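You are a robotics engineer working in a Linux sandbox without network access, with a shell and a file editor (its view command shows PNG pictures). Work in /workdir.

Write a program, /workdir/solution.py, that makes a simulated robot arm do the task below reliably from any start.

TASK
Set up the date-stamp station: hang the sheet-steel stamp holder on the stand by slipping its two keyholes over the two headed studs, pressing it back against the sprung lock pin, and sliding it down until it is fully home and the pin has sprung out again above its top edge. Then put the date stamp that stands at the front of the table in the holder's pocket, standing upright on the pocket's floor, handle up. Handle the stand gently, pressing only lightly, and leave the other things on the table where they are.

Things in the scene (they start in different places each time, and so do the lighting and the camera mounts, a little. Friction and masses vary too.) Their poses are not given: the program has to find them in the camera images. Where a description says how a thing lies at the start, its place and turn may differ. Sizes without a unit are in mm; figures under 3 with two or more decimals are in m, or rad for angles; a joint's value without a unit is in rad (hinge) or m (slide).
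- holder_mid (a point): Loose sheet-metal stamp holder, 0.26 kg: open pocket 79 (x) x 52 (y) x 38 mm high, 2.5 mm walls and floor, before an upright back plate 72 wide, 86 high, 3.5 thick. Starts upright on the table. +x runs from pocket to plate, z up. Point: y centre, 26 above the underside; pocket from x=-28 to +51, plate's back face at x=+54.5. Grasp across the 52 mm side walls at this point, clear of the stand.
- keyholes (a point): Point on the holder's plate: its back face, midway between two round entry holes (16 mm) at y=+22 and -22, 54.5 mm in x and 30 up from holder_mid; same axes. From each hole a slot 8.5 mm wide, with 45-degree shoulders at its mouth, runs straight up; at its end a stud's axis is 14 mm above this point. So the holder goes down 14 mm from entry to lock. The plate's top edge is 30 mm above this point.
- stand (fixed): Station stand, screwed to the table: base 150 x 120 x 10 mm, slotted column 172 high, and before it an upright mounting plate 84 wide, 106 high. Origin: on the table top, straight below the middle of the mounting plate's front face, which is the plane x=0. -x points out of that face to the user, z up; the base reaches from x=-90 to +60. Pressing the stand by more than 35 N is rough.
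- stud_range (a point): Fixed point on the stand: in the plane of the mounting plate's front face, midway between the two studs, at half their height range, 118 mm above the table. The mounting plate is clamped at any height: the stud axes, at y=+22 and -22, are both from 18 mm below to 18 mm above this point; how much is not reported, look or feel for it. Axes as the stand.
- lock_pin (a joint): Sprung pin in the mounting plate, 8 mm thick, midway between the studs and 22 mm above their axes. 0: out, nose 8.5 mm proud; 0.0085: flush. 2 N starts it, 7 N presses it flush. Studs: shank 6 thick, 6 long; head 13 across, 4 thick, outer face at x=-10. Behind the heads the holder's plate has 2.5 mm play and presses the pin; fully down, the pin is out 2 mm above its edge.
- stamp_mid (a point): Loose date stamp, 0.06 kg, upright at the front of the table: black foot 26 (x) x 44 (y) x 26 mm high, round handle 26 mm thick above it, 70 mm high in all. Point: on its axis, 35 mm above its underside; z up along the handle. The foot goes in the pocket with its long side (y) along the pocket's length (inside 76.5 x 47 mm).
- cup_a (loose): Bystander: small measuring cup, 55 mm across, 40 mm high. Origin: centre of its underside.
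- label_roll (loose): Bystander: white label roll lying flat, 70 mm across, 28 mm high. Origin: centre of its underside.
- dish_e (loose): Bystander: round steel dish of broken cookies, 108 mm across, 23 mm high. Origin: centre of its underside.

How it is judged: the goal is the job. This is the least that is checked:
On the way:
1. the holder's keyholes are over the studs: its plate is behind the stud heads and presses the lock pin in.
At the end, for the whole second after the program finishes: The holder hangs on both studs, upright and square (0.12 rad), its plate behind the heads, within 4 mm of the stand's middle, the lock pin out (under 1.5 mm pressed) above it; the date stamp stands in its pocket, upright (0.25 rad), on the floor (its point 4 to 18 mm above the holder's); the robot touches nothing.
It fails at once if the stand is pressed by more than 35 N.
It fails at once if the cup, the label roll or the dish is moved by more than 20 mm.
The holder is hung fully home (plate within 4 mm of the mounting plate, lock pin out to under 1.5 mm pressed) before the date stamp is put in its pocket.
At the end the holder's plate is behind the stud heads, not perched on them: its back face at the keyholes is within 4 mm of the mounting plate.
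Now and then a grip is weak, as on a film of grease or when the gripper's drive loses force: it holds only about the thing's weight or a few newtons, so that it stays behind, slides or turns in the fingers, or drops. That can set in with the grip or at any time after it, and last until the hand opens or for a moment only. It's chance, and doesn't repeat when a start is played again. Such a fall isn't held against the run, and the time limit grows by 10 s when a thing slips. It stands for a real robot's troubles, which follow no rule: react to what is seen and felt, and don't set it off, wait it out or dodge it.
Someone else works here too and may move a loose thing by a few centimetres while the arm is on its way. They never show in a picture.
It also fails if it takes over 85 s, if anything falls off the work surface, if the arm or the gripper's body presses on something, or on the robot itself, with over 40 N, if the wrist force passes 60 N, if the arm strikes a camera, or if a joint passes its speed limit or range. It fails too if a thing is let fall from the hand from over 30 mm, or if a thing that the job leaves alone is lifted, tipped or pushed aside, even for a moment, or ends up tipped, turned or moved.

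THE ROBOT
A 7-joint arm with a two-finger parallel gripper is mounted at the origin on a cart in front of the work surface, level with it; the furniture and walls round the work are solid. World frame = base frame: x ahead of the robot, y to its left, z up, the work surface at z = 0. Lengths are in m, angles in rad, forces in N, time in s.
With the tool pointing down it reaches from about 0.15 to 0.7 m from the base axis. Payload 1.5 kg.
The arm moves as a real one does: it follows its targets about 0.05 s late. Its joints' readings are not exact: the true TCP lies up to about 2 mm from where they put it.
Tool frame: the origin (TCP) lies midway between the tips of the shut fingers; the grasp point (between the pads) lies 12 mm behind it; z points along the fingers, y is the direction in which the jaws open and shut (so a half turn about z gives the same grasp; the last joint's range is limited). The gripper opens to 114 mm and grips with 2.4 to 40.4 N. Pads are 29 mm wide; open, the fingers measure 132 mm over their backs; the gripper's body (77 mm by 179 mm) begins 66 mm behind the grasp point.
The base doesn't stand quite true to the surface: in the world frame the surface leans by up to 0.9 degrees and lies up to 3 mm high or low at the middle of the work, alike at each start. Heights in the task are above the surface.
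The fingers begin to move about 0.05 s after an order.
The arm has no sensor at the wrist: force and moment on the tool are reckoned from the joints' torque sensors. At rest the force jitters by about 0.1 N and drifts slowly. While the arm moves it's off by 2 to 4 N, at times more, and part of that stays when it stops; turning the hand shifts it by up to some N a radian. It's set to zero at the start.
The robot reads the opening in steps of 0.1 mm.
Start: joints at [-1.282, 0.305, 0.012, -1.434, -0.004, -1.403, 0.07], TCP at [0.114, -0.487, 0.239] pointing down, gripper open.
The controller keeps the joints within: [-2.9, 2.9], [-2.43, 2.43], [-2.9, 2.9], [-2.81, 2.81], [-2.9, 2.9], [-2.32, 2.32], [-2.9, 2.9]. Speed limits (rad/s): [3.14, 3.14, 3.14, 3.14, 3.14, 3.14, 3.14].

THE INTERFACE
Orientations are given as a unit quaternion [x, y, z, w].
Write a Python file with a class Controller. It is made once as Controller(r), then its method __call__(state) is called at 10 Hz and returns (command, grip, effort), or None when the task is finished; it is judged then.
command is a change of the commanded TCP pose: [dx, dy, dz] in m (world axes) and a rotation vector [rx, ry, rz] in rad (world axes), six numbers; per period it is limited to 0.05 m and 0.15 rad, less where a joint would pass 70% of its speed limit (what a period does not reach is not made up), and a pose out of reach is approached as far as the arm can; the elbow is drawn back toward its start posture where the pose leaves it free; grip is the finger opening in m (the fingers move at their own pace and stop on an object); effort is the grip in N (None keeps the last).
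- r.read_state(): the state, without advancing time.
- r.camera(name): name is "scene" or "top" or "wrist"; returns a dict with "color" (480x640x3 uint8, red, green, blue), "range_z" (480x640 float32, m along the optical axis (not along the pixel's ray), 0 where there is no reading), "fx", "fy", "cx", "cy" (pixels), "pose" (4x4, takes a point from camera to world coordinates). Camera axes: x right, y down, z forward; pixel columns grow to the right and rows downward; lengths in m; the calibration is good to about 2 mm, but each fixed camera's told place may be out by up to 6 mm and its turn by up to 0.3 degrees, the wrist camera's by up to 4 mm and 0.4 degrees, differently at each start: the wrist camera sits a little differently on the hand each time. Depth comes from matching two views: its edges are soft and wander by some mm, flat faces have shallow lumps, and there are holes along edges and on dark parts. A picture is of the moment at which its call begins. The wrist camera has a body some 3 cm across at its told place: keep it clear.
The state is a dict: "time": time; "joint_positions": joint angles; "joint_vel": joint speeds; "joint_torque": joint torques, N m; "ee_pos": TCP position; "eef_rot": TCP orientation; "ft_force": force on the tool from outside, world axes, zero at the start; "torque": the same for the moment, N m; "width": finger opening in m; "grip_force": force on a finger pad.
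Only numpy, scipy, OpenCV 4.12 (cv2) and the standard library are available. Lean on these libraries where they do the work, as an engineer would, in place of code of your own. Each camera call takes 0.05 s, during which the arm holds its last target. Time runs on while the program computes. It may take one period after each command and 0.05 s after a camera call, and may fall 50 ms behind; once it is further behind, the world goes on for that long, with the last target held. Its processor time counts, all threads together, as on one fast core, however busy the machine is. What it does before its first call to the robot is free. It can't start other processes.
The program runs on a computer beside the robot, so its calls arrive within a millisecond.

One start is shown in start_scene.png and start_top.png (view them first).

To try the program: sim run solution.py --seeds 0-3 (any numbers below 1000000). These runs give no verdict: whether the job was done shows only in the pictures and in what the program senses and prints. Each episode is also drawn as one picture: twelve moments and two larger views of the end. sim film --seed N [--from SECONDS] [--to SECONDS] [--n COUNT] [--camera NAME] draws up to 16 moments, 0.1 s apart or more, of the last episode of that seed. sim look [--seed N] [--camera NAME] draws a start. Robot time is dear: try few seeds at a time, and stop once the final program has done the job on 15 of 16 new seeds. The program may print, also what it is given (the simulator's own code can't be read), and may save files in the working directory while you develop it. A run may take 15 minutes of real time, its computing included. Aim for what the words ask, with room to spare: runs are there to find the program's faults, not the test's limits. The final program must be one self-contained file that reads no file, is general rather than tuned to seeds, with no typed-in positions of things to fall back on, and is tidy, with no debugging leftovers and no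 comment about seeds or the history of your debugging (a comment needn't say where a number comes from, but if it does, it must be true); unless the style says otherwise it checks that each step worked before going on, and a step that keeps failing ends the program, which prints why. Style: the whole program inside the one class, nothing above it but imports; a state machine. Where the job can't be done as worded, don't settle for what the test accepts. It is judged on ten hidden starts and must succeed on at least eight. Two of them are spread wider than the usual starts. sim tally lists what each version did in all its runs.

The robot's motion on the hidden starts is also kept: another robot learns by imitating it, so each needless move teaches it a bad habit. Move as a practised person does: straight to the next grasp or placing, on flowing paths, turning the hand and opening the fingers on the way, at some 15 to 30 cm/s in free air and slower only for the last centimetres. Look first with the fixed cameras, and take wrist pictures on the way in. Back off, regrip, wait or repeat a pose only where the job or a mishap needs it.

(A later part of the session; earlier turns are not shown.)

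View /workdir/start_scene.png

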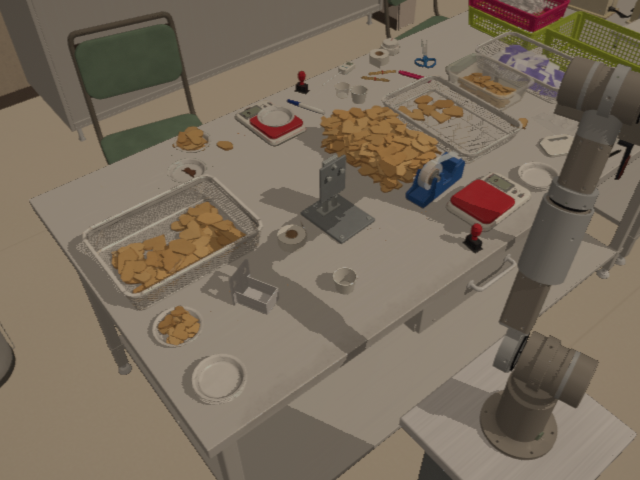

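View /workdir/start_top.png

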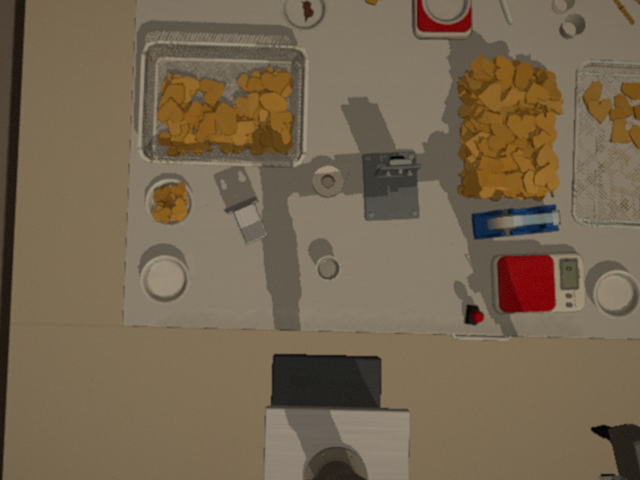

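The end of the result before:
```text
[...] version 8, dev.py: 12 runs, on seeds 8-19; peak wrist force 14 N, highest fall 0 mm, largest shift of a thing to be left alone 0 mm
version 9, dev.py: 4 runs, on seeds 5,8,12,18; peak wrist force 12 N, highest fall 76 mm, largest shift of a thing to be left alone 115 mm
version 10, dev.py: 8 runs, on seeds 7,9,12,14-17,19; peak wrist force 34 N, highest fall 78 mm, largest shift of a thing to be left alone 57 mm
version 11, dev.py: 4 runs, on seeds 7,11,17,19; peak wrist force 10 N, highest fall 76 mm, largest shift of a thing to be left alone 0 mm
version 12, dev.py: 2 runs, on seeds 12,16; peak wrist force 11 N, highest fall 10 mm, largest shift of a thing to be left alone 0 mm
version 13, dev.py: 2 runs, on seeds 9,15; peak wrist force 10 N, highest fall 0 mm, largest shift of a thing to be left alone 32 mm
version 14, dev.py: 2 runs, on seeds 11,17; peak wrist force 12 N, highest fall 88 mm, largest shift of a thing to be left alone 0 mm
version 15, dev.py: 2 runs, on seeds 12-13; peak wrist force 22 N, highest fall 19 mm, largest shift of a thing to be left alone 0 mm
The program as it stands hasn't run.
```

```bash
cd /workdir && sed -n 305,600p solution.py
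```

```bash
cd /workdir && sed -n 600,865p solution.py
```

```bash
cd /workdir && sim tally; sim --help; ls; ls -tr /tmp/bash_jobs.*/ | tail -5; grep -l -E "left alone|shift" /tmp/bash_jobs.*/*/stdout | head -30
```

```text
            return self.mishap("missed the holder", "regrip")
        self.see_hanging()
        return "slide"

    def set_holder_down(self):
        """Lower a slipping holder on to the nearest free place before letting go of it."""
        self.halt(self.target)
        self.rest_force = self.force
        on_base = self.on_table(self.entry(0.022)[:2, 3], 0)[:3, 3] + self.BASE_HEIGHT * self.UP
        place = min(self.free_places(0.01)[0], on_base, key=lambda point: np.linalg.norm((point - self.tool[:3, 3])[:2]))
        for _ in range(25):
            if not (self.holding() and self.free()):
                break
            self.see_slipped_holder(self.look())
            lowest = (self.holder_model[::20, :3] @ self.holder[2, :3]).min()
            upright = self.holder[2, 2] > 0.75
            step = place + self.UP * (self.HOLDER_MID if upright else -lowest) - self.holder[:3, 3]
            sideways = np.linalg.norm(step[:2])
            if step[2] > -0.002 or sideways > 0.01 and self.holder[2, 3] + lowest < place[2] + 0.003:
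                break
            if sideways > 0.015 and self.holder[2, 3] + lowest < place[2] + 0.055:
                step[2] = 0.0
            turn = np.cross(self.holder[:3, 2], self.UP) * (upright and self.tool[2, 2] < -0.87)
            step = self.limit(0.5 * step - 0.001 * self.UP, 0.018)
            self.halt(self.displaced(self.target, step, self.limit(0.4 * turn, 0.07)))
            yield self.hold()
        return "find holder"

    def find_holder(self):
        """Open the hand and look for the holder from ever higher."""
        for attempt in range(3):
            yield from self.rise_to_look(attempt, 0.084)
            view = self.look()
            if self.see_loose_holder(view, self.tool[:3, 3]) or self.see_fallen_holder(view):
                return "regrip" if self.hooked() else "grasp holder"
        return self.fail("the holder is lost")

    def find_stamp(self):
        """Open the hand and look for the stamp from ever higher."""
        for attempt in range(3):
            yield from self.rise_to_look(attempt, 0.07)
            view = self.look()
            if self.stamp_seated(view):
                return "inspect"
            stamp = self.spot_stamp(view, self.tool[:3, 3], 0.3)
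            if stamp is not None:
                self.stamp = stamp
                return "grasp stamp"
        return self.fail("the stamp is lost, or lies where it cannot be gripped")

    def reposition_holder(self):
        """Stand the holder on a free place, facing the stand. On its side, it is gripped lengthwise."""
        if abs(self.holder[2, 1]) > 0.7:
            point = self.world(self.holder, (0.013, 0.012 * np.sign(self.holder[2, 1]), 0))
            grips = self.grips(self.holder, point, self.holder[:3, 0], self.HOLDER_LENGTH)
        else:
            grips = self.grips(self.holder, self.holder[:3, 3], self.holder[:3, 1], self.HOLDER_WIDTH)
        grips = [(grip, width) for grip, width in grips if self.local(grip, self.holder_model[:, :3])[:, 2].min() > -0.075]
        yaws = np.arctan2(self.stand[1, 0], self.stand[0, 0]) + np.radians([0, 35, -35, 70, -70])
        self.holder = yield from self.transfer(self.holder, grips, yaws, self.HOLDER_MID)
        return self.fail("there is no safe way to pick up the holder") if self.holder is None else "find holder"

    def reposition_stamp(self):
        """Stand the stamp on a free place. Lying in a tight spot, it may be gripped lengthwise."""
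        knob, middle = (self.world(self.stamp, (0, 0, z)) for z in (self.KNOB_HEIGHT, self.STAMP_HEIGHT / 2))
        if self.stamp[2, 2] > 0.9:
            grips = [grip for yaw in np.radians(range(0, 180, 30))
                     for grip in self.grips(self.stamp, knob, (np.cos(yaw), np.sin(yaw), 0), self.KNOB_WIDTH)]
        else:
            grips = (self.grips(self.stamp, knob, np.cross(self.UP, self.stamp[:3, 2]), self.KNOB_WIDTH)
                     + self.grips(self.stamp, middle, self.stamp[:3, 2] * (1, 1, 0), self.STAMP_HEIGHT))
        self.stamp = yield from self.transfer(self.stamp, grips, np.radians(range(0, 360, 30)), 0.0)
        return self.fail("there is no safe way to pick up the stamp") if self.stamp is None else "find stamp"

    # ------------------------------------------------------------------------ checks

    def holding(self):
        return -0.008 < self.width - self.held_width < 0.004

    def free(self, most=11):
        return np.linalg.norm(self.force - self.rest_force) < most

    def contact(self):
        """The force on the hand since rest_force was noted, in the stand's axes."""
        return (self.force - self.rest_force) @ self.stand[:3, :3]

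    def keyhole_offset(self):
        """The entry holes' gap to the mounting plate, and how far beside and above the studs they are."""
        x, y, z = self.local(self.stand, self.world(self.holder, self.KEYHOLES))
        return -x, y, z

    def hooked(self):
        gap, side, rise = self.keyhole_offset()
        return gap < self.GAP_PLAY + 0.001 and abs(side) < 0.003 and -0.016 < rise < -0.003

    def locked(self):
        skew = np.linalg.norm(self.difference(self.stand, self.holder)[1])
        return self.hooked() and self.keyhole_offset()[2] < 0.001 - self.LOCK_TRAVEL and skew < 0.08 and self.pin_out

    def holder_firm(self, view):
        """Whether the holder still sits in the hand about as it was gripped."""
        if not self.see_held_holder(view, self.FINE_GATES):
            self.see_slipped_holder(view)
            return False
        step, turn = self.difference(self.gripped, self.held)
        return self.holding() and np.linalg.norm(step) < 0.004 and np.linalg.norm(turn) < 0.08

    def stamp_seated(self, view):
        knob = self.spot_knob(view, self.holder[:3, 3], 0.06)
        if knob is None:
            return False
        x, y, z = self.local(self.holder, knob) - self.POCKET_SEAT
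        return abs(x) < 0.022 and abs(y) < 0.012 and abs(z - self.STAMP_HEIGHT) < 0.003

    # ------------------------------------------------------------------------ motion

    def sense(self, state):
        self.time = state["time"]
        self.tool = self.pose(Rotation.from_quat(state["eef_rot"]).as_matrix(), state["ee_pos"])
        self.force = np.array(state["ft_force"])
        self.width, self.grip_force = state["width"], state["grip_force"]

    def glide(self, pose):
        """Add pose to the plan and command the plan's mean, which rounds corners and spares the arm from swaying."""
        self.plan = self.plan[1:] + [pose]
        poses = np.array(self.plan)
        mean = self.pose(Rotation.from_matrix(poses[:, :3, :3]).mean().as_matrix(), poses[:, :3, 3].mean(0))
        step, turn = self.difference(self.target, self.tool)
        step, turn = step + self.LAG * self.velocity, turn + self.LAG * self.spin
        # A large lag means that the arm did not take all of the last commands.
        self.target = self.displaced(self.target, 0.5 * (step - self.limit(step, 0.012)),
                                     0.5 * (turn - self.limit(turn, 0.05)))
        step, turn = self.difference(self.target, mean)
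        step, turn = self.limit(step, 0.04), self.limit(turn, 0.14)
        self.velocity, self.spin = step / self.PERIOD, turn / self.PERIOD
        self.target = self.displaced(self.target, step, turn)
        return np.r_[step, turn], self.opening, self.effort

    def hold(self):
        return self.glide(self.plan[-1])

    def halt(self, pose):
        self.plan = [pose] * self.SMOOTHING

    def resync(self):
        """The arm is at rest and free, so its target is where it stands."""
        self.target = self.tool
        self.halt(self.tool)

    def nudge(self, *step):
        """A small step in the stand's axes, without smoothing."""
        self.halt(self.displaced(self.target, self.stand[:3, :3] @ step, np.zeros(3)))
        return self.hold()

    def trim(self, gains):
        """Pull the reckoned target toward where the arm is, so that the next commands make up the difference.

        The gains are along the stand's axes; the arm sways if it is corrected briskly sideways.
        """
        step, turn = self.difference(self.target, self.tool)
        step = self.stand[:3, :3] @ (gains * ((step + self.LAG * self.velocity) @ self.stand[:3, :3]))
        self.target = self.displaced(self.target, step, 0.05 * (turn + self.LAG * self.spin))

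    def move(self, goal, speed, all_well=lambda: True):
        """Plan a straight line to goal. The arm is still under way on return; settle lets it arrive."""
        step, turn = self.difference(self.plan[-1], goal)
        swing = np.arctan2(goal[1, 3], goal[0, 3]) - np.arctan2(self.plan[-1][1, 3], self.plan[-1][0, 3])
        at_wrist = np.linalg.norm(turn - swing * self.UP)
        periods = max(np.linalg.norm(step) / speed, max(np.linalg.norm(turn), 0.8 * at_wrist) / self.TURN_RATE) / self.PERIOD
        for pose in self.line(self.plan[-1], goal, max(int(periods + 0.7), int(periods > 1e-3)))[1:]:
            yield self.glide(pose)
            if not all_well():
                self.halt(self.target)
                return False
        return True

    def settle(self, all_well=lambda: True):
        while not np.allclose(self.plan[0], self.plan[-1]) and all_well():
            yield self.hold()

    def come_down(self, grasp, see, opening):
        """Approach grasp() from above while see() keeps it up to date; start over if the thing has been moved."""
        yield from self.move(self.raised(grasp(), np.clip(self.tool[2, 3] - grasp()[2, 3], 0.085, 0.11)), self.FAST)
        for _ in range(3):
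            if not see():
                yield from self.settle()
                if not see():
                    return False
            yield from self.move(self.raised(grasp(), 0.085), self.BRISK)
            self.rest_force = self.force
            for height in (0.045, 0.004):
                before = grasp()
                free = yield from self.move(self.raised(before, height), self.MEDIUM, self.free)
                if not (free and see() and self.distance(before, grasp()) < 0.01):
                    break
            else:
                self.opening = opening
                yield from self.move(grasp(), self.MEDIUM)
                for _ in range(2):
                    yield self.hold()
                return self.free()
            self.halt(self.target)
            yield from self.move(self.raised(before, 0.1), self.MEDIUM)
        return False

    def close_on(self, width):
        self.opening, self.held_width = 0.0, width
        for _ in range(12):
            yield self.hold()
            if self.grip_force > 0.5 and self.width < width + 0.002 or self.width < width - 0.008:
                break
        return self.holding()

    def grip_holder(self):
        if not (yield from self.close_on(self.HOLDER_WIDTH)):
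            return False
        self.held = np.linalg.inv(self.tool) @ self.holder
        seen = self.see_held_holder(self.look(), self.WIDE_GATES)
        self.gripped = self.held
        self.resync()
        return seen

    def open_and_rise(self, opening, height):
        self.opening = opening
        self.halt(self.tool)
        for _ in range(3):
            yield self.hold()
            if self.grip_force < 0.5:
                break
        yield from self.move(self.plan[-1] @ self.shift(0, 0, -height), self.BRISK)

    def grip_pose(self, tilt):
        """The tool's pose about a grasp point: jaws along y, pointing down and by tilt toward +x."""
        turn = Rotation.from_euler("xy", (np.pi, -tilt)).as_matrix()
        return self.pose(turn, self.PAD_DEPTH * turn[:, 2])

    def carrying(self, pose):
        """The tool's pose that puts the held thing at pose."""
        return pose @ np.linalg.inv(self.held)

    def entry(self, gap):
        """The holder's pose with its entry holes on the studs' axes, gap before the mounting plate."""
        return self.stand @ self.shift(*(-gap, 0, 0) - self.KEYHOLES)

    def clear_height(self, start, end):
        """The height at which a carried thing's underside passes over everything between two poses."""
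        cells = np.argwhere(self.heights > 0.045)
        places = self.MAP_ORIGIN + self.CELL * cells - start[:2, 3]
        line = (end - start)[:2, 3]
        along = np.clip(places @ line / max(line @ line, 1e-9), 0, 1)
        near = np.linalg.norm(places - along[:, None] * line, axis=1) < 0.1
        near &= np.linalg.norm(places + (start - self.stand)[:2, 3], axis=1) > 0.07
        near &= np.linalg.norm(places, axis=1) > 0.03
        return self.heights[tuple(cells[near].T)].max(initial=0.045) + 0.022

    # ---------------------------------------------------------- moving a fallen thing

    def rise_to_look(self, attempt, opening):
        """Let go, or go on from the last look: higher and further back each time, the fingers out of the picture."""
        if attempt == 0:
            yield from self.open_and_rise(opening, 0.0)
        here = self.plan[-1]
        goal = self.raised(here, max(0.125 + 0.05 * attempt - self.height(here[:3, 3]), 0.02))
        yield from self.move(goal @ self.shift(-0.025 * attempt, 0, 0), self.BRISK)
        self.opening = 0.1
        yield from self.settle()
        yield self.hold()
        self.resync()

    def transfer(self, thing, grips, yaws, height):
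        """Pick a thing up and stand it on a free place at one of the yaws, its origin height above the table.

        If the hand has no room to turn it upright from where it lies, it is only laid down where
        there is. Returns the pose it was put in, or None if neither can be done.
        """
        plan = self.plan_transfer(thing, grips, yaws, height)
        if plan is None:
            return None
        pick, put, width = plan
        self.opening, self.effort = width + 2 * self.FINGER_ROOM, 40.0
        placed = thing
        self.rest_force = self.force
        if (yield from self.move(self.raised(pick, self.HOVER), self.BRISK, self.free)):
            if (yield from self.lower_to(pick)) and (yield from self.close_on(width)):
                if (yield from self.move(self.raised(pick, self.HOVER), self.BRISK, self.holding)) and \
                        (yield from self.move(self.raised(put, self.HOVER), self.BRISK, self.holding)):
                    yield from self.lower_to(self.raised(put, -0.004))
                    placed = put @ np.linalg.inv(pick) @ thing
        yield from self.open_and_rise(width + 2 * self.FINGER_ROOM, 0.03)
        yield from self.move(self.raised(self.plan[-1], self.HOVER - 0.02), self.BRISK)
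        above = self.on_table(placed[:3, 3], np.arctan2(placed[1, 3], placed[0, 3])) @ self.shift(0, 0, self.HOVER + 0.03)
        yield from self.move(above @ self.grip_pose(self.TILT), self.BRISK)
        return placed

    def lower_to(self, goal):
        """Descend to goal, slowly at the last; a touch ends the descent. Returns whether it came near."""
```

```text
        """Descend to goal, slowly at the last; a touch ends the descent. Returns whether it came near."""
        self.rest_force = self.force
        if (yield from self.move(self.raised(goal, 0.035), self.MEDIUM, self.free)):
            yield from self.move(self.raised(goal, 0.015), 0.05, self.free)
            self.rest_force = self.force
            yield from self.move(goal, 0.03, lambda: self.free(6))
            yield from self.settle(lambda: self.free(6))
        self.halt(self.tool)
        return self.distance(self.tool, goal) < 0.007

    def plan_transfer(self, thing, grips, yaws, height):
        """The tool poses for picking and putting, and the width gripped: the least bother that there is room for."""
        places = self.free_places(0.045)
        upright = [self.on_table(place, yaw) @ self.shift(0, 0, height) for place in places for yaw in yaws]
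        lift = (thing[2, 3] - self.support(thing[:3, 3])) * self.UP
        lying = [self.displaced(thing, place + lift - thing[:3, 3], turn * self.UP)
                 for place in places for turn in np.radians(range(-180, 180, 30))]
        righting = [(grip, width) for grip, width in grips if any(self.fits(goal @ grip, width) for goal in upright)]
        usable = [(grip, width) for grip, width in grips
                  if self.passable(width, self.tool, self.raised(thing @ grip, self.HOVER), thing @ grip)]
        for goals in (upright, lying):
            options = [(thing @ grip, goal @ grip, width, goal) for grip, width in usable for goal in goals]
            for pick, put, width, goal in sorted(options, key=lambda option: self.bother(*option[:2])):
                if not self.fits(put, width):
                    continue
                if goals is lying and not any(self.fits(goal @ grip, across, 0.012) for grip, across in righting):
                    continue
                if self.passable(width, self.raised(pick, self.HOVER), self.raised(put, self.HOVER), put):
                    return pick, put, width
        return None

    def bother(self, pick, put):
        """Grows with the hand's turning, its lean and its travel."""
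        turning = 3 - np.trace(put[:3, :3] @ pick[:3, :3].T)
        return 0.3 * turning + 3 * max(pick[2, 2], put[2, 2]) + 4 * self.distance(pick, put)

    def grips(self, thing, point, axis, width):
        """Tool poses, in the thing's frame, that grip point along axis at various leans, clear of the table."""
        axis = axis / np.linalg.norm(axis)
        down = axis * axis[2] - self.UP
        poses = []
        for lean in np.radians([0, 15, -15, 30, -30, 45, -45, 55, -55]):
            z = Rotation.from_rotvec(lean * axis).apply(down / np.linalg.norm(down))
            tips = point + self.PAD_DEPTH * z
            tips[2] = max(tips[2], self.support(point) + 0.004 + 0.0145 * abs(np.sin(lean)))
            poses += [self.pose(np.c_[np.cross(y, z), y, z], tips) for y in (axis, -axis)]
        return [(np.linalg.inv(thing) @ pose, width) for pose in poses]

    def fits(self, tool, width, margin=0.0):
        """Whether the wrist can take a tool pose, with the hand, open for width, clear of everything."""
        if tool[2, 2] > -0.4:
            return False
        roll, bend, twist = self.wrist_angles(tool)
        if not (abs(roll) < 2.2 and 0.3 < bend < 2.15 and abs(twist) < 2.6):
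            return False
        spread = width / 2 + self.FINGER_ROOM + 0.005
        fingers = [(x, y, z) for x in (-0.01, 0.01) for y in (-spread, spread) for z in (-0.003, -0.04)]
        points = self.world(tool, np.vstack([self.hand_model, fingers]))
        offsets = margin * np.array([(1, 0, 0), (-1, 0, 0), (0, 1, 0), (0, -1, 0)]) if margin else [0.0]
        return all(self.clear(points + offset) for offset in offsets)

    def passable(self, width, *poses):
        """Whether all poses on the straight lines through these fit."""
        return all(self.fits(pose, width) for start, end in zip(poses, poses[1:]) for pose in self.line(end, start, 10)[:-1])

    def awkward(self, grasp):
        """Whether a grasp lies beyond the last joint's range, or brings the hand's body against something."""
        roll, _, twist = self.wrist_angles(grasp)
        return np.cos(roll + twist) < np.cos(2.6) or not self.clear(self.world(grasp, self.hand_model))

    def wrist_angles(self, tool):
        """The last three joints for a tool pose, roughly, with the elbow up; out of reach, the bend is past its range."""
        x, y, z = tool[:3, 3] - self.HAND * tool[:3, 2] - self.SHOULDER * self.UP
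        reach = np.linalg.norm((x, y, z))
        if reach > 0.97 * (self.UPPER_ARM + self.FOREARM):
            return 0.0, np.pi, 0.0
        slope = np.arccos(z / reach) + np.arccos(np.clip(
            (self.FOREARM ** 2 + reach ** 2 - self.UPPER_ARM ** 2) / (2 * self.FOREARM * reach), -1, 1))
        forearm = Rotation.from_euler("ZY", (np.arctan2(y, x), slope))
        return (forearm.inv() * Rotation.from_matrix(tool[:3, :3] * (-1, -1, 1))).as_euler("ZYZ")

    def clear(self, points):
        """Whether points are above the table and what stands on it."""
        cells = np.clip((points[:, :2] - self.MAP_ORIGIN) / self.CELL, 0, np.array(self.MAP_SHAPE) - 1).astype(int)
        return (self.height(points) > self.obstacles[tuple(cells.T)]).all()

    def support(self, point):
        """The z of the table, or of the stand's base, under a point."""
        x, y, _ = self.local(self.stand, point)
        return point[2] - self.height(point) + self.BASE_HEIGHT * (-0.09 < x < 0.06 and abs(y) < 0.06)

    def free_places(self, spacing):
        """Points on the table with room for the holder and within easy reach, nearest to the hand first."""
        taken = (abs(cv2.blur(self.heights, (3, 3))) > 0.007) | ~self.surface
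        room = cv2.distanceTransform(np.uint8(~taken), cv2.DIST_L2, 3) * self.CELL
        stride = round(spacing / self.CELL)
        room = room[::stride, ::stride]
        places = self.MAP_ORIGIN + self.CELL * stride * np.stack(np.indices(room.shape), -1)
        room = room * (abs(np.linalg.norm(places, axis=-1) - 0.52) < 0.13)
        places = places[room >= min(0.078, room.max() - 0.008)]
        order = np.linalg.norm(places - self.tool[:2, 3], axis=1).argsort()
        return [self.on_table(place, 0)[:3, 3] for place in places[order[:20]]]

    # -------------------------------------------------------------------- perception

    def look(self, name="wrist", stride=2):
        """A picture with its depth as world points; the wrist camera's leaves out depth edges and the hand."""
        self.sense(self.r.read_state())
        view = dict(self.r.camera(name), name=name, stride=stride)
        view["pose"] = np.array(view["pose"])
        depth = view["range_z"]
        good = depth > 0
        if name == "wrist":
            view["pose"][:3, 3] -= self.camera_shift * self.tool[:3, 1]
            depth = cv2.medianBlur(depth, 3)
            good = cv2.morphologyEx(depth, cv2.MORPH_GRADIENT, np.ones((3, 3), np.uint8)) < 0.05 * depth
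        rows, cols = (stride * index for index in np.nonzero(good[::stride, ::stride]))
        points = self.rays(view, rows, cols) * depth[rows, cols, None] + view["pose"][:3, 3]
        x, y, z = self.local(self.tool, points).T
        hand = (name == "wrist") & ((z < -0.075) | (z < 0.005) & (abs(x) < 0.02) & (abs(y) > self.width / 2 - 0.003))
        view.update(depth=depth, points=points[~hand], rows=rows[~hand], cols=cols[~hand],
                    hand=points[hand], hand_pixels=(rows[hand], cols[hand]))
        return view

    @staticmethod
    def rays(view, rows, cols):
        rays = np.c_[(cols - view["cx"]) / view["fx"], (rows - view["cy"]) / view["fy"], np.ones(np.size(rows))]
        return rays @ view["pose"][:3, :3].T

    def project(self, view, points):
        x, y, z = self.local(view["pose"], points).T
        return x / z * view["fx"] + view["cx"], y / z * view["fy"] + view["cy"], z

    def centre_camera(self, view):
        """Measure the wrist camera's sideways error on the open pads, which lie symmetrically."""
        x, y, z = self.local(self.tool, np.vstack([view["hand"], view["points"]])).T
        pads = (abs(x) < 0.008) & (z > -0.035) & (z < -0.008) & (abs(abs(y) - self.width / 2) < 0.008)
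        left, right = y[pads & (y > 0)], y[pads & (y < 0)]
        if min(len(left), len(right)) > 20:
            self.camera_shift = (np.median(left) + np.median(right)) / 2

    def see_table(self, view):
        """Map the work surface and find the three things on it; returns the name of one that is missing."""
        self.fit_table(view["points"])
        self.heights, self.surface = self.height_map(view["points"], 0.2)
        marked = np.clip(self.heights, 0, 0.012) + np.float32(0.02) * (self.heights > 0.11)
        score, place, yaw = self.match(marked, self.stand_templates)
        if score < 0.6:
            return "stand"
        self.stand = self.on_table(place, yaw) @ self.shift(0.015, 0, 0.118)
        self.holder = self.spot_holder(self.heights)
        if self.holder is None:
            return "holder"
        self.mark_map(self.holder @ self.shift(0.013, 0, 0), (0.055, 0.048), 0.0)
        self.stamp = self.stamp_home = self.spot_stamp(view, np.zeros(3), 0.72)
        return "stamp" if self.stamp is None else None

    def mark_map(self, pose, half_sizes, height):
        """Set the height of a rectangle of the map. Obstacles are the map with a margin; thin walls read too low in it."""
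        corners = np.array([(-1, -1), (-1, 1), (1, 1), (1, -1)]) * half_sizes @ pose[:2, :2].T + pose[:2, 3]
        cells = np.int32(np.round((corners - self.MAP_ORIGIN) / self.CELL))
        cv2.fillConvexPoly(self.heights, np.ascontiguousarray(cells[:, ::-1]), float(height))
        solid = np.where(cv2.blur(self.heights, (2, 2)) > 0.016, np.maximum(self.heights + 0.012, 0.045), 0)
        self.obstacles = cv2.dilate(np.float32(solid), cv2.getStructuringElement(cv2.MORPH_ELLIPSE, (9, 9)))

    def fit_table(self, points):
        points = points[::11]
        points = points[(abs(points - (0.55, 0, 0)) < (0.3, 0.5, 0.025)).all(1)]
        design = np.c_[points[:, :2], np.ones(len(points))]
        keep = np.ones(len(points), bool)
        for tolerance in (0.01, 0.006, 0.005, 0.005):
            self.table = np.linalg.lstsq(design[keep], points[keep, 2], rcond=None)[0]
            keep = abs(design @ self.table - points[:, 2]) < tolerance

    def height(self, points):
        return points[..., 2] - points[..., :2] @ self.table[:2] - self.table[2]

    def on_table(self, place, yaw):
        lean = Rotation.from_rotvec((self.table[1], -self.table[0], 0)) * Rotation.from_rotvec(yaw * self.UP)
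        return self.pose(lean.as_matrix(), np.r_[place[:2], place[:2] @ self.table[:2] + self.table[2]])

    def height_map(self, points, ceiling):
        """Mean height per cell, and which cells were seen."""
        heights = self.height(points)
        cells = np.round((points[:, :2] - self.MAP_ORIGIN) / self.CELL).astype(int)
        keep = ((cells >= 0) & (cells < self.MAP_SHAPE)).all(1) & (heights > -0.03) & (heights < ceiling)
        index = np.ravel_multi_index(cells[keep].T, self.MAP_SHAPE)
        sums = (np.bincount(index, weights, np.prod(self.MAP_SHAPE)) for weights in (heights[keep], None))
        total, count = (cv2.GaussianBlur(np.float32(each).reshape(self.MAP_SHAPE), (0, 0), 0.7) for each in sums)
        return total / (count + 1e-3), count > 0.02

    def match(self, heights, templates, around=None):
        """The best normalised correlation of a height map with the templates: score, place, yaw."""
        size = len(templates[0][1])
        half, corner = size // 2, np.zeros(2, int)
        if around is not None:
            span = size + 90
            middle = np.round((around[:2] - self.MAP_ORIGIN) / self.CELL).astype(int)
            corner = np.clip(middle - span // 2, 0, np.array(self.MAP_SHAPE) - span)
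            heights = heights[corner[0]:corner[0] + span, corner[1]:corner[1] + span]
        variance = cv2.blur(heights ** 2, (size, size)) - cv2.blur(heights, (size, size)) ** 2
        spread = size * np.sqrt(np.maximum(variance, 0) + 0.002 ** 2)[half:-half, half:-half]
        best = (-1.0, None, None)
        for yaw, template in templates:
            _, score, _, cell = cv2.minMaxLoc(cv2.matchTemplate(heights, template, cv2.TM_CCORR) / spread)
            if score > best[0]:
                best = (score, self.MAP_ORIGIN + self.CELL * (corner + cell[::-1] + half), yaw)
        return best

    def spot_holder(self, heights, around=None):
        score, place, yaw = self.match(np.clip(heights, 0, 0.04), self.holder_templates, around)
        return self.on_table(place, yaw) @ self.shift(-0.013, 0, self.HOLDER_MID) if score > 0.55 else None

    def see_loose_holder(self, view=None, around=None):
        """Follow the standing holder with the wrist camera, searching round about if it has been moved."""
        view = view or self.look()
        pose = self.fit_holder(view, self.holder, self.WIDE_GATES)
        if pose is None:
            heights = self.height_map(view["points"], 0.1)[0]
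            pose = self.spot_holder(heights, self.holder[:3, 3] if around is None else around)
            pose = None if pose is None else self.fit_holder(view, pose, self.WIDE_GATES)
        if pose is None or pose[2, 2] < 0.9:
            return False
        self.holder = pose
        if not self.table_checked:
            # The holder's underside gives the table's height better than the top camera does.
            error = self.height(pose[:3, 3]) - self.HOLDER_MID
            self.table[2] += error
            self.stand, self.stamp = self.raised(self.stand, error), self.raised(self.stamp, error)
            self.table_checked = True
        return True

    def see_fallen_holder(self, view):
        """Look for the holder, on any of its faces, in the largest patch that stands out from the map."""
        heights = self.height_map(view["points"], 0.12)[0]
        count, labels = cv2.connectedComponents(cv2.dilate(np.uint8(heights > self.obstacles + 0.016), np.ones((3, 3), np.uint8)))
        if count < 2:
            return False
        patch = np.argwhere(labels == 1 + np.bincount(labels.ravel())[1:].argmax())
        middle, _, angle = cv2.minAreaRect(np.float32(patch))
        place = self.on_table(self.MAP_ORIGIN + self.CELL * np.array(middle), 0)[:3, 3]
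        place[2] = self.support(place)
        points = view["points"][::7]
        points = points[(np.linalg.norm((points - place)[:, :2], axis=1) < 0.08) & (points[:, 2] > place[2] + 0.014)]
        surface, most, found = cKDTree(self.holder_model[:, :3]), 40, False
        for rest in ((0, 0, 0), (0, 90, 0), (0, -90, 0), (90, 0, -7), (-90, 0, 7)):
            lying = Rotation.from_euler("XYZ", rest, degrees=True)
            model = lying.apply(self.holder_model[::10, :3])
            floor = model[:, 2].min()
            model = model[model[:, 2] > floor + 0.016]
            centre = np.r_[(model.min(0) + model.max(0))[:2] / 2, floor]
            for yaw in np.radians(angle + np.arange(0, 360, 90)):
                guess = self.pose(Rotation.from_rotvec(yaw * self.UP).as_matrix(), place) @ self.pose(lying.as_matrix(), -centre)
                pose = self.fit_holder(view, guess, self.WIDE_GATES[:2] + self.WIDE_GATES)
                explained = 0 if pose is None else np.sum(surface.query(self.local(pose, points))[0] < 0.002)
                if explained > most:
                    self.holder, most, found = pose, explained, True
        return found

    def see_held_holder(self, view, gates, guess=None):
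        pose = self.fit_holder(view, self.tool @ self.held if guess is None else guess, gates)
        if pose is not None:
            self.holder, self.held = pose, np.linalg.inv(self.tool) @ pose
        return pose is not None

    def see_slipped_holder(self, view):
```

```text
versions 1-3: 6 runs
version 4, dev.py: 2 runs, on seeds 2-3; peak wrist force 7 N, highest fall 0 mm, largest shift of a thing to be left alone 0 mm
version 5, dev.py: 4 runs, on seeds 2-5; peak wrist force 13 N, highest fall 0 mm, largest shift of a thing to be left alone 0 mm
version 6, exp.py: 1 runs, on seeds 2; peak wrist force 14 N, highest fall 0 mm, largest shift of a thing to be left alone 0 mm
version 7, dev.py: 4 runs, on seeds 3,5-7; peak wrist force 10 N, highest fall 0 mm, largest shift of a thing to be left alone 0 mm
version 8, dev.py: 12 runs, on seeds 8-19; peak wrist force 14 N, highest fall 0 mm, largest shift of a thing to be left alone 0 mm
version 9, dev.py: 4 runs, on seeds 5,8,12,18; peak wrist force 12 N, highest fall 76 mm, largest shift of a thing to be left alone 115 mm
version 10, dev.py: 8 runs, on seeds 7,9,12,14-17,19; peak wrist force 34 N, highest fall 78 mm, largest shift of a thing to be left alone 57 mm
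version 11, dev.py: 4 runs, on seeds 7,11,17,19; peak wrist force 10 N, highest fall 76 mm, largest shift of a thing to be left alone 0 mm
version 12, dev.py: 2 runs, on seeds 12,16; peak wrist force 11 N, highest fall 10 mm, largest shift of a thing to be left alone 0 mm
version 13, dev.py: 2 runs, on seeds 9,15; peak wrist force 10 N, highest fall 0 mm, largest shift of a thing to be left alone 32 mm
version 14, dev.py: 2 runs, on seeds 11,17; peak wrist force 12 N, highest fall 88 mm, largest shift of a thing to be left alone 0 mm
version 15, dev.py: 2 runs, on seeds 12-13; peak wrist force 22 N, highest fall 19 mm, largest shift of a thing to be left alone 0 mm
The program as it stands hasn't run.
usage: sim [-h] {run,look,film,tally} ...

positional arguments:
  {run,look,film,tally}

options:
  -h, --help            show this help message and exit
a.png
c1.py
c2.py
d
dev.py
dev.sh
devtail.py
dyn.py
ed.py
ex.py
exp.py
f1.py
f2.py
fault.sh
grab.py
hook.py
hook_.py
kin.py
m.png
m2.png
old
pics
sheet.py
solution.py
start_scene.png
start_top.png
t0.py
t1.py
t2.py
t3.py
t4.py
u.py
v.py
eb90a2bf369b
/tmp/bash_jobs.1000/eb90a2bf369b/stdout
```

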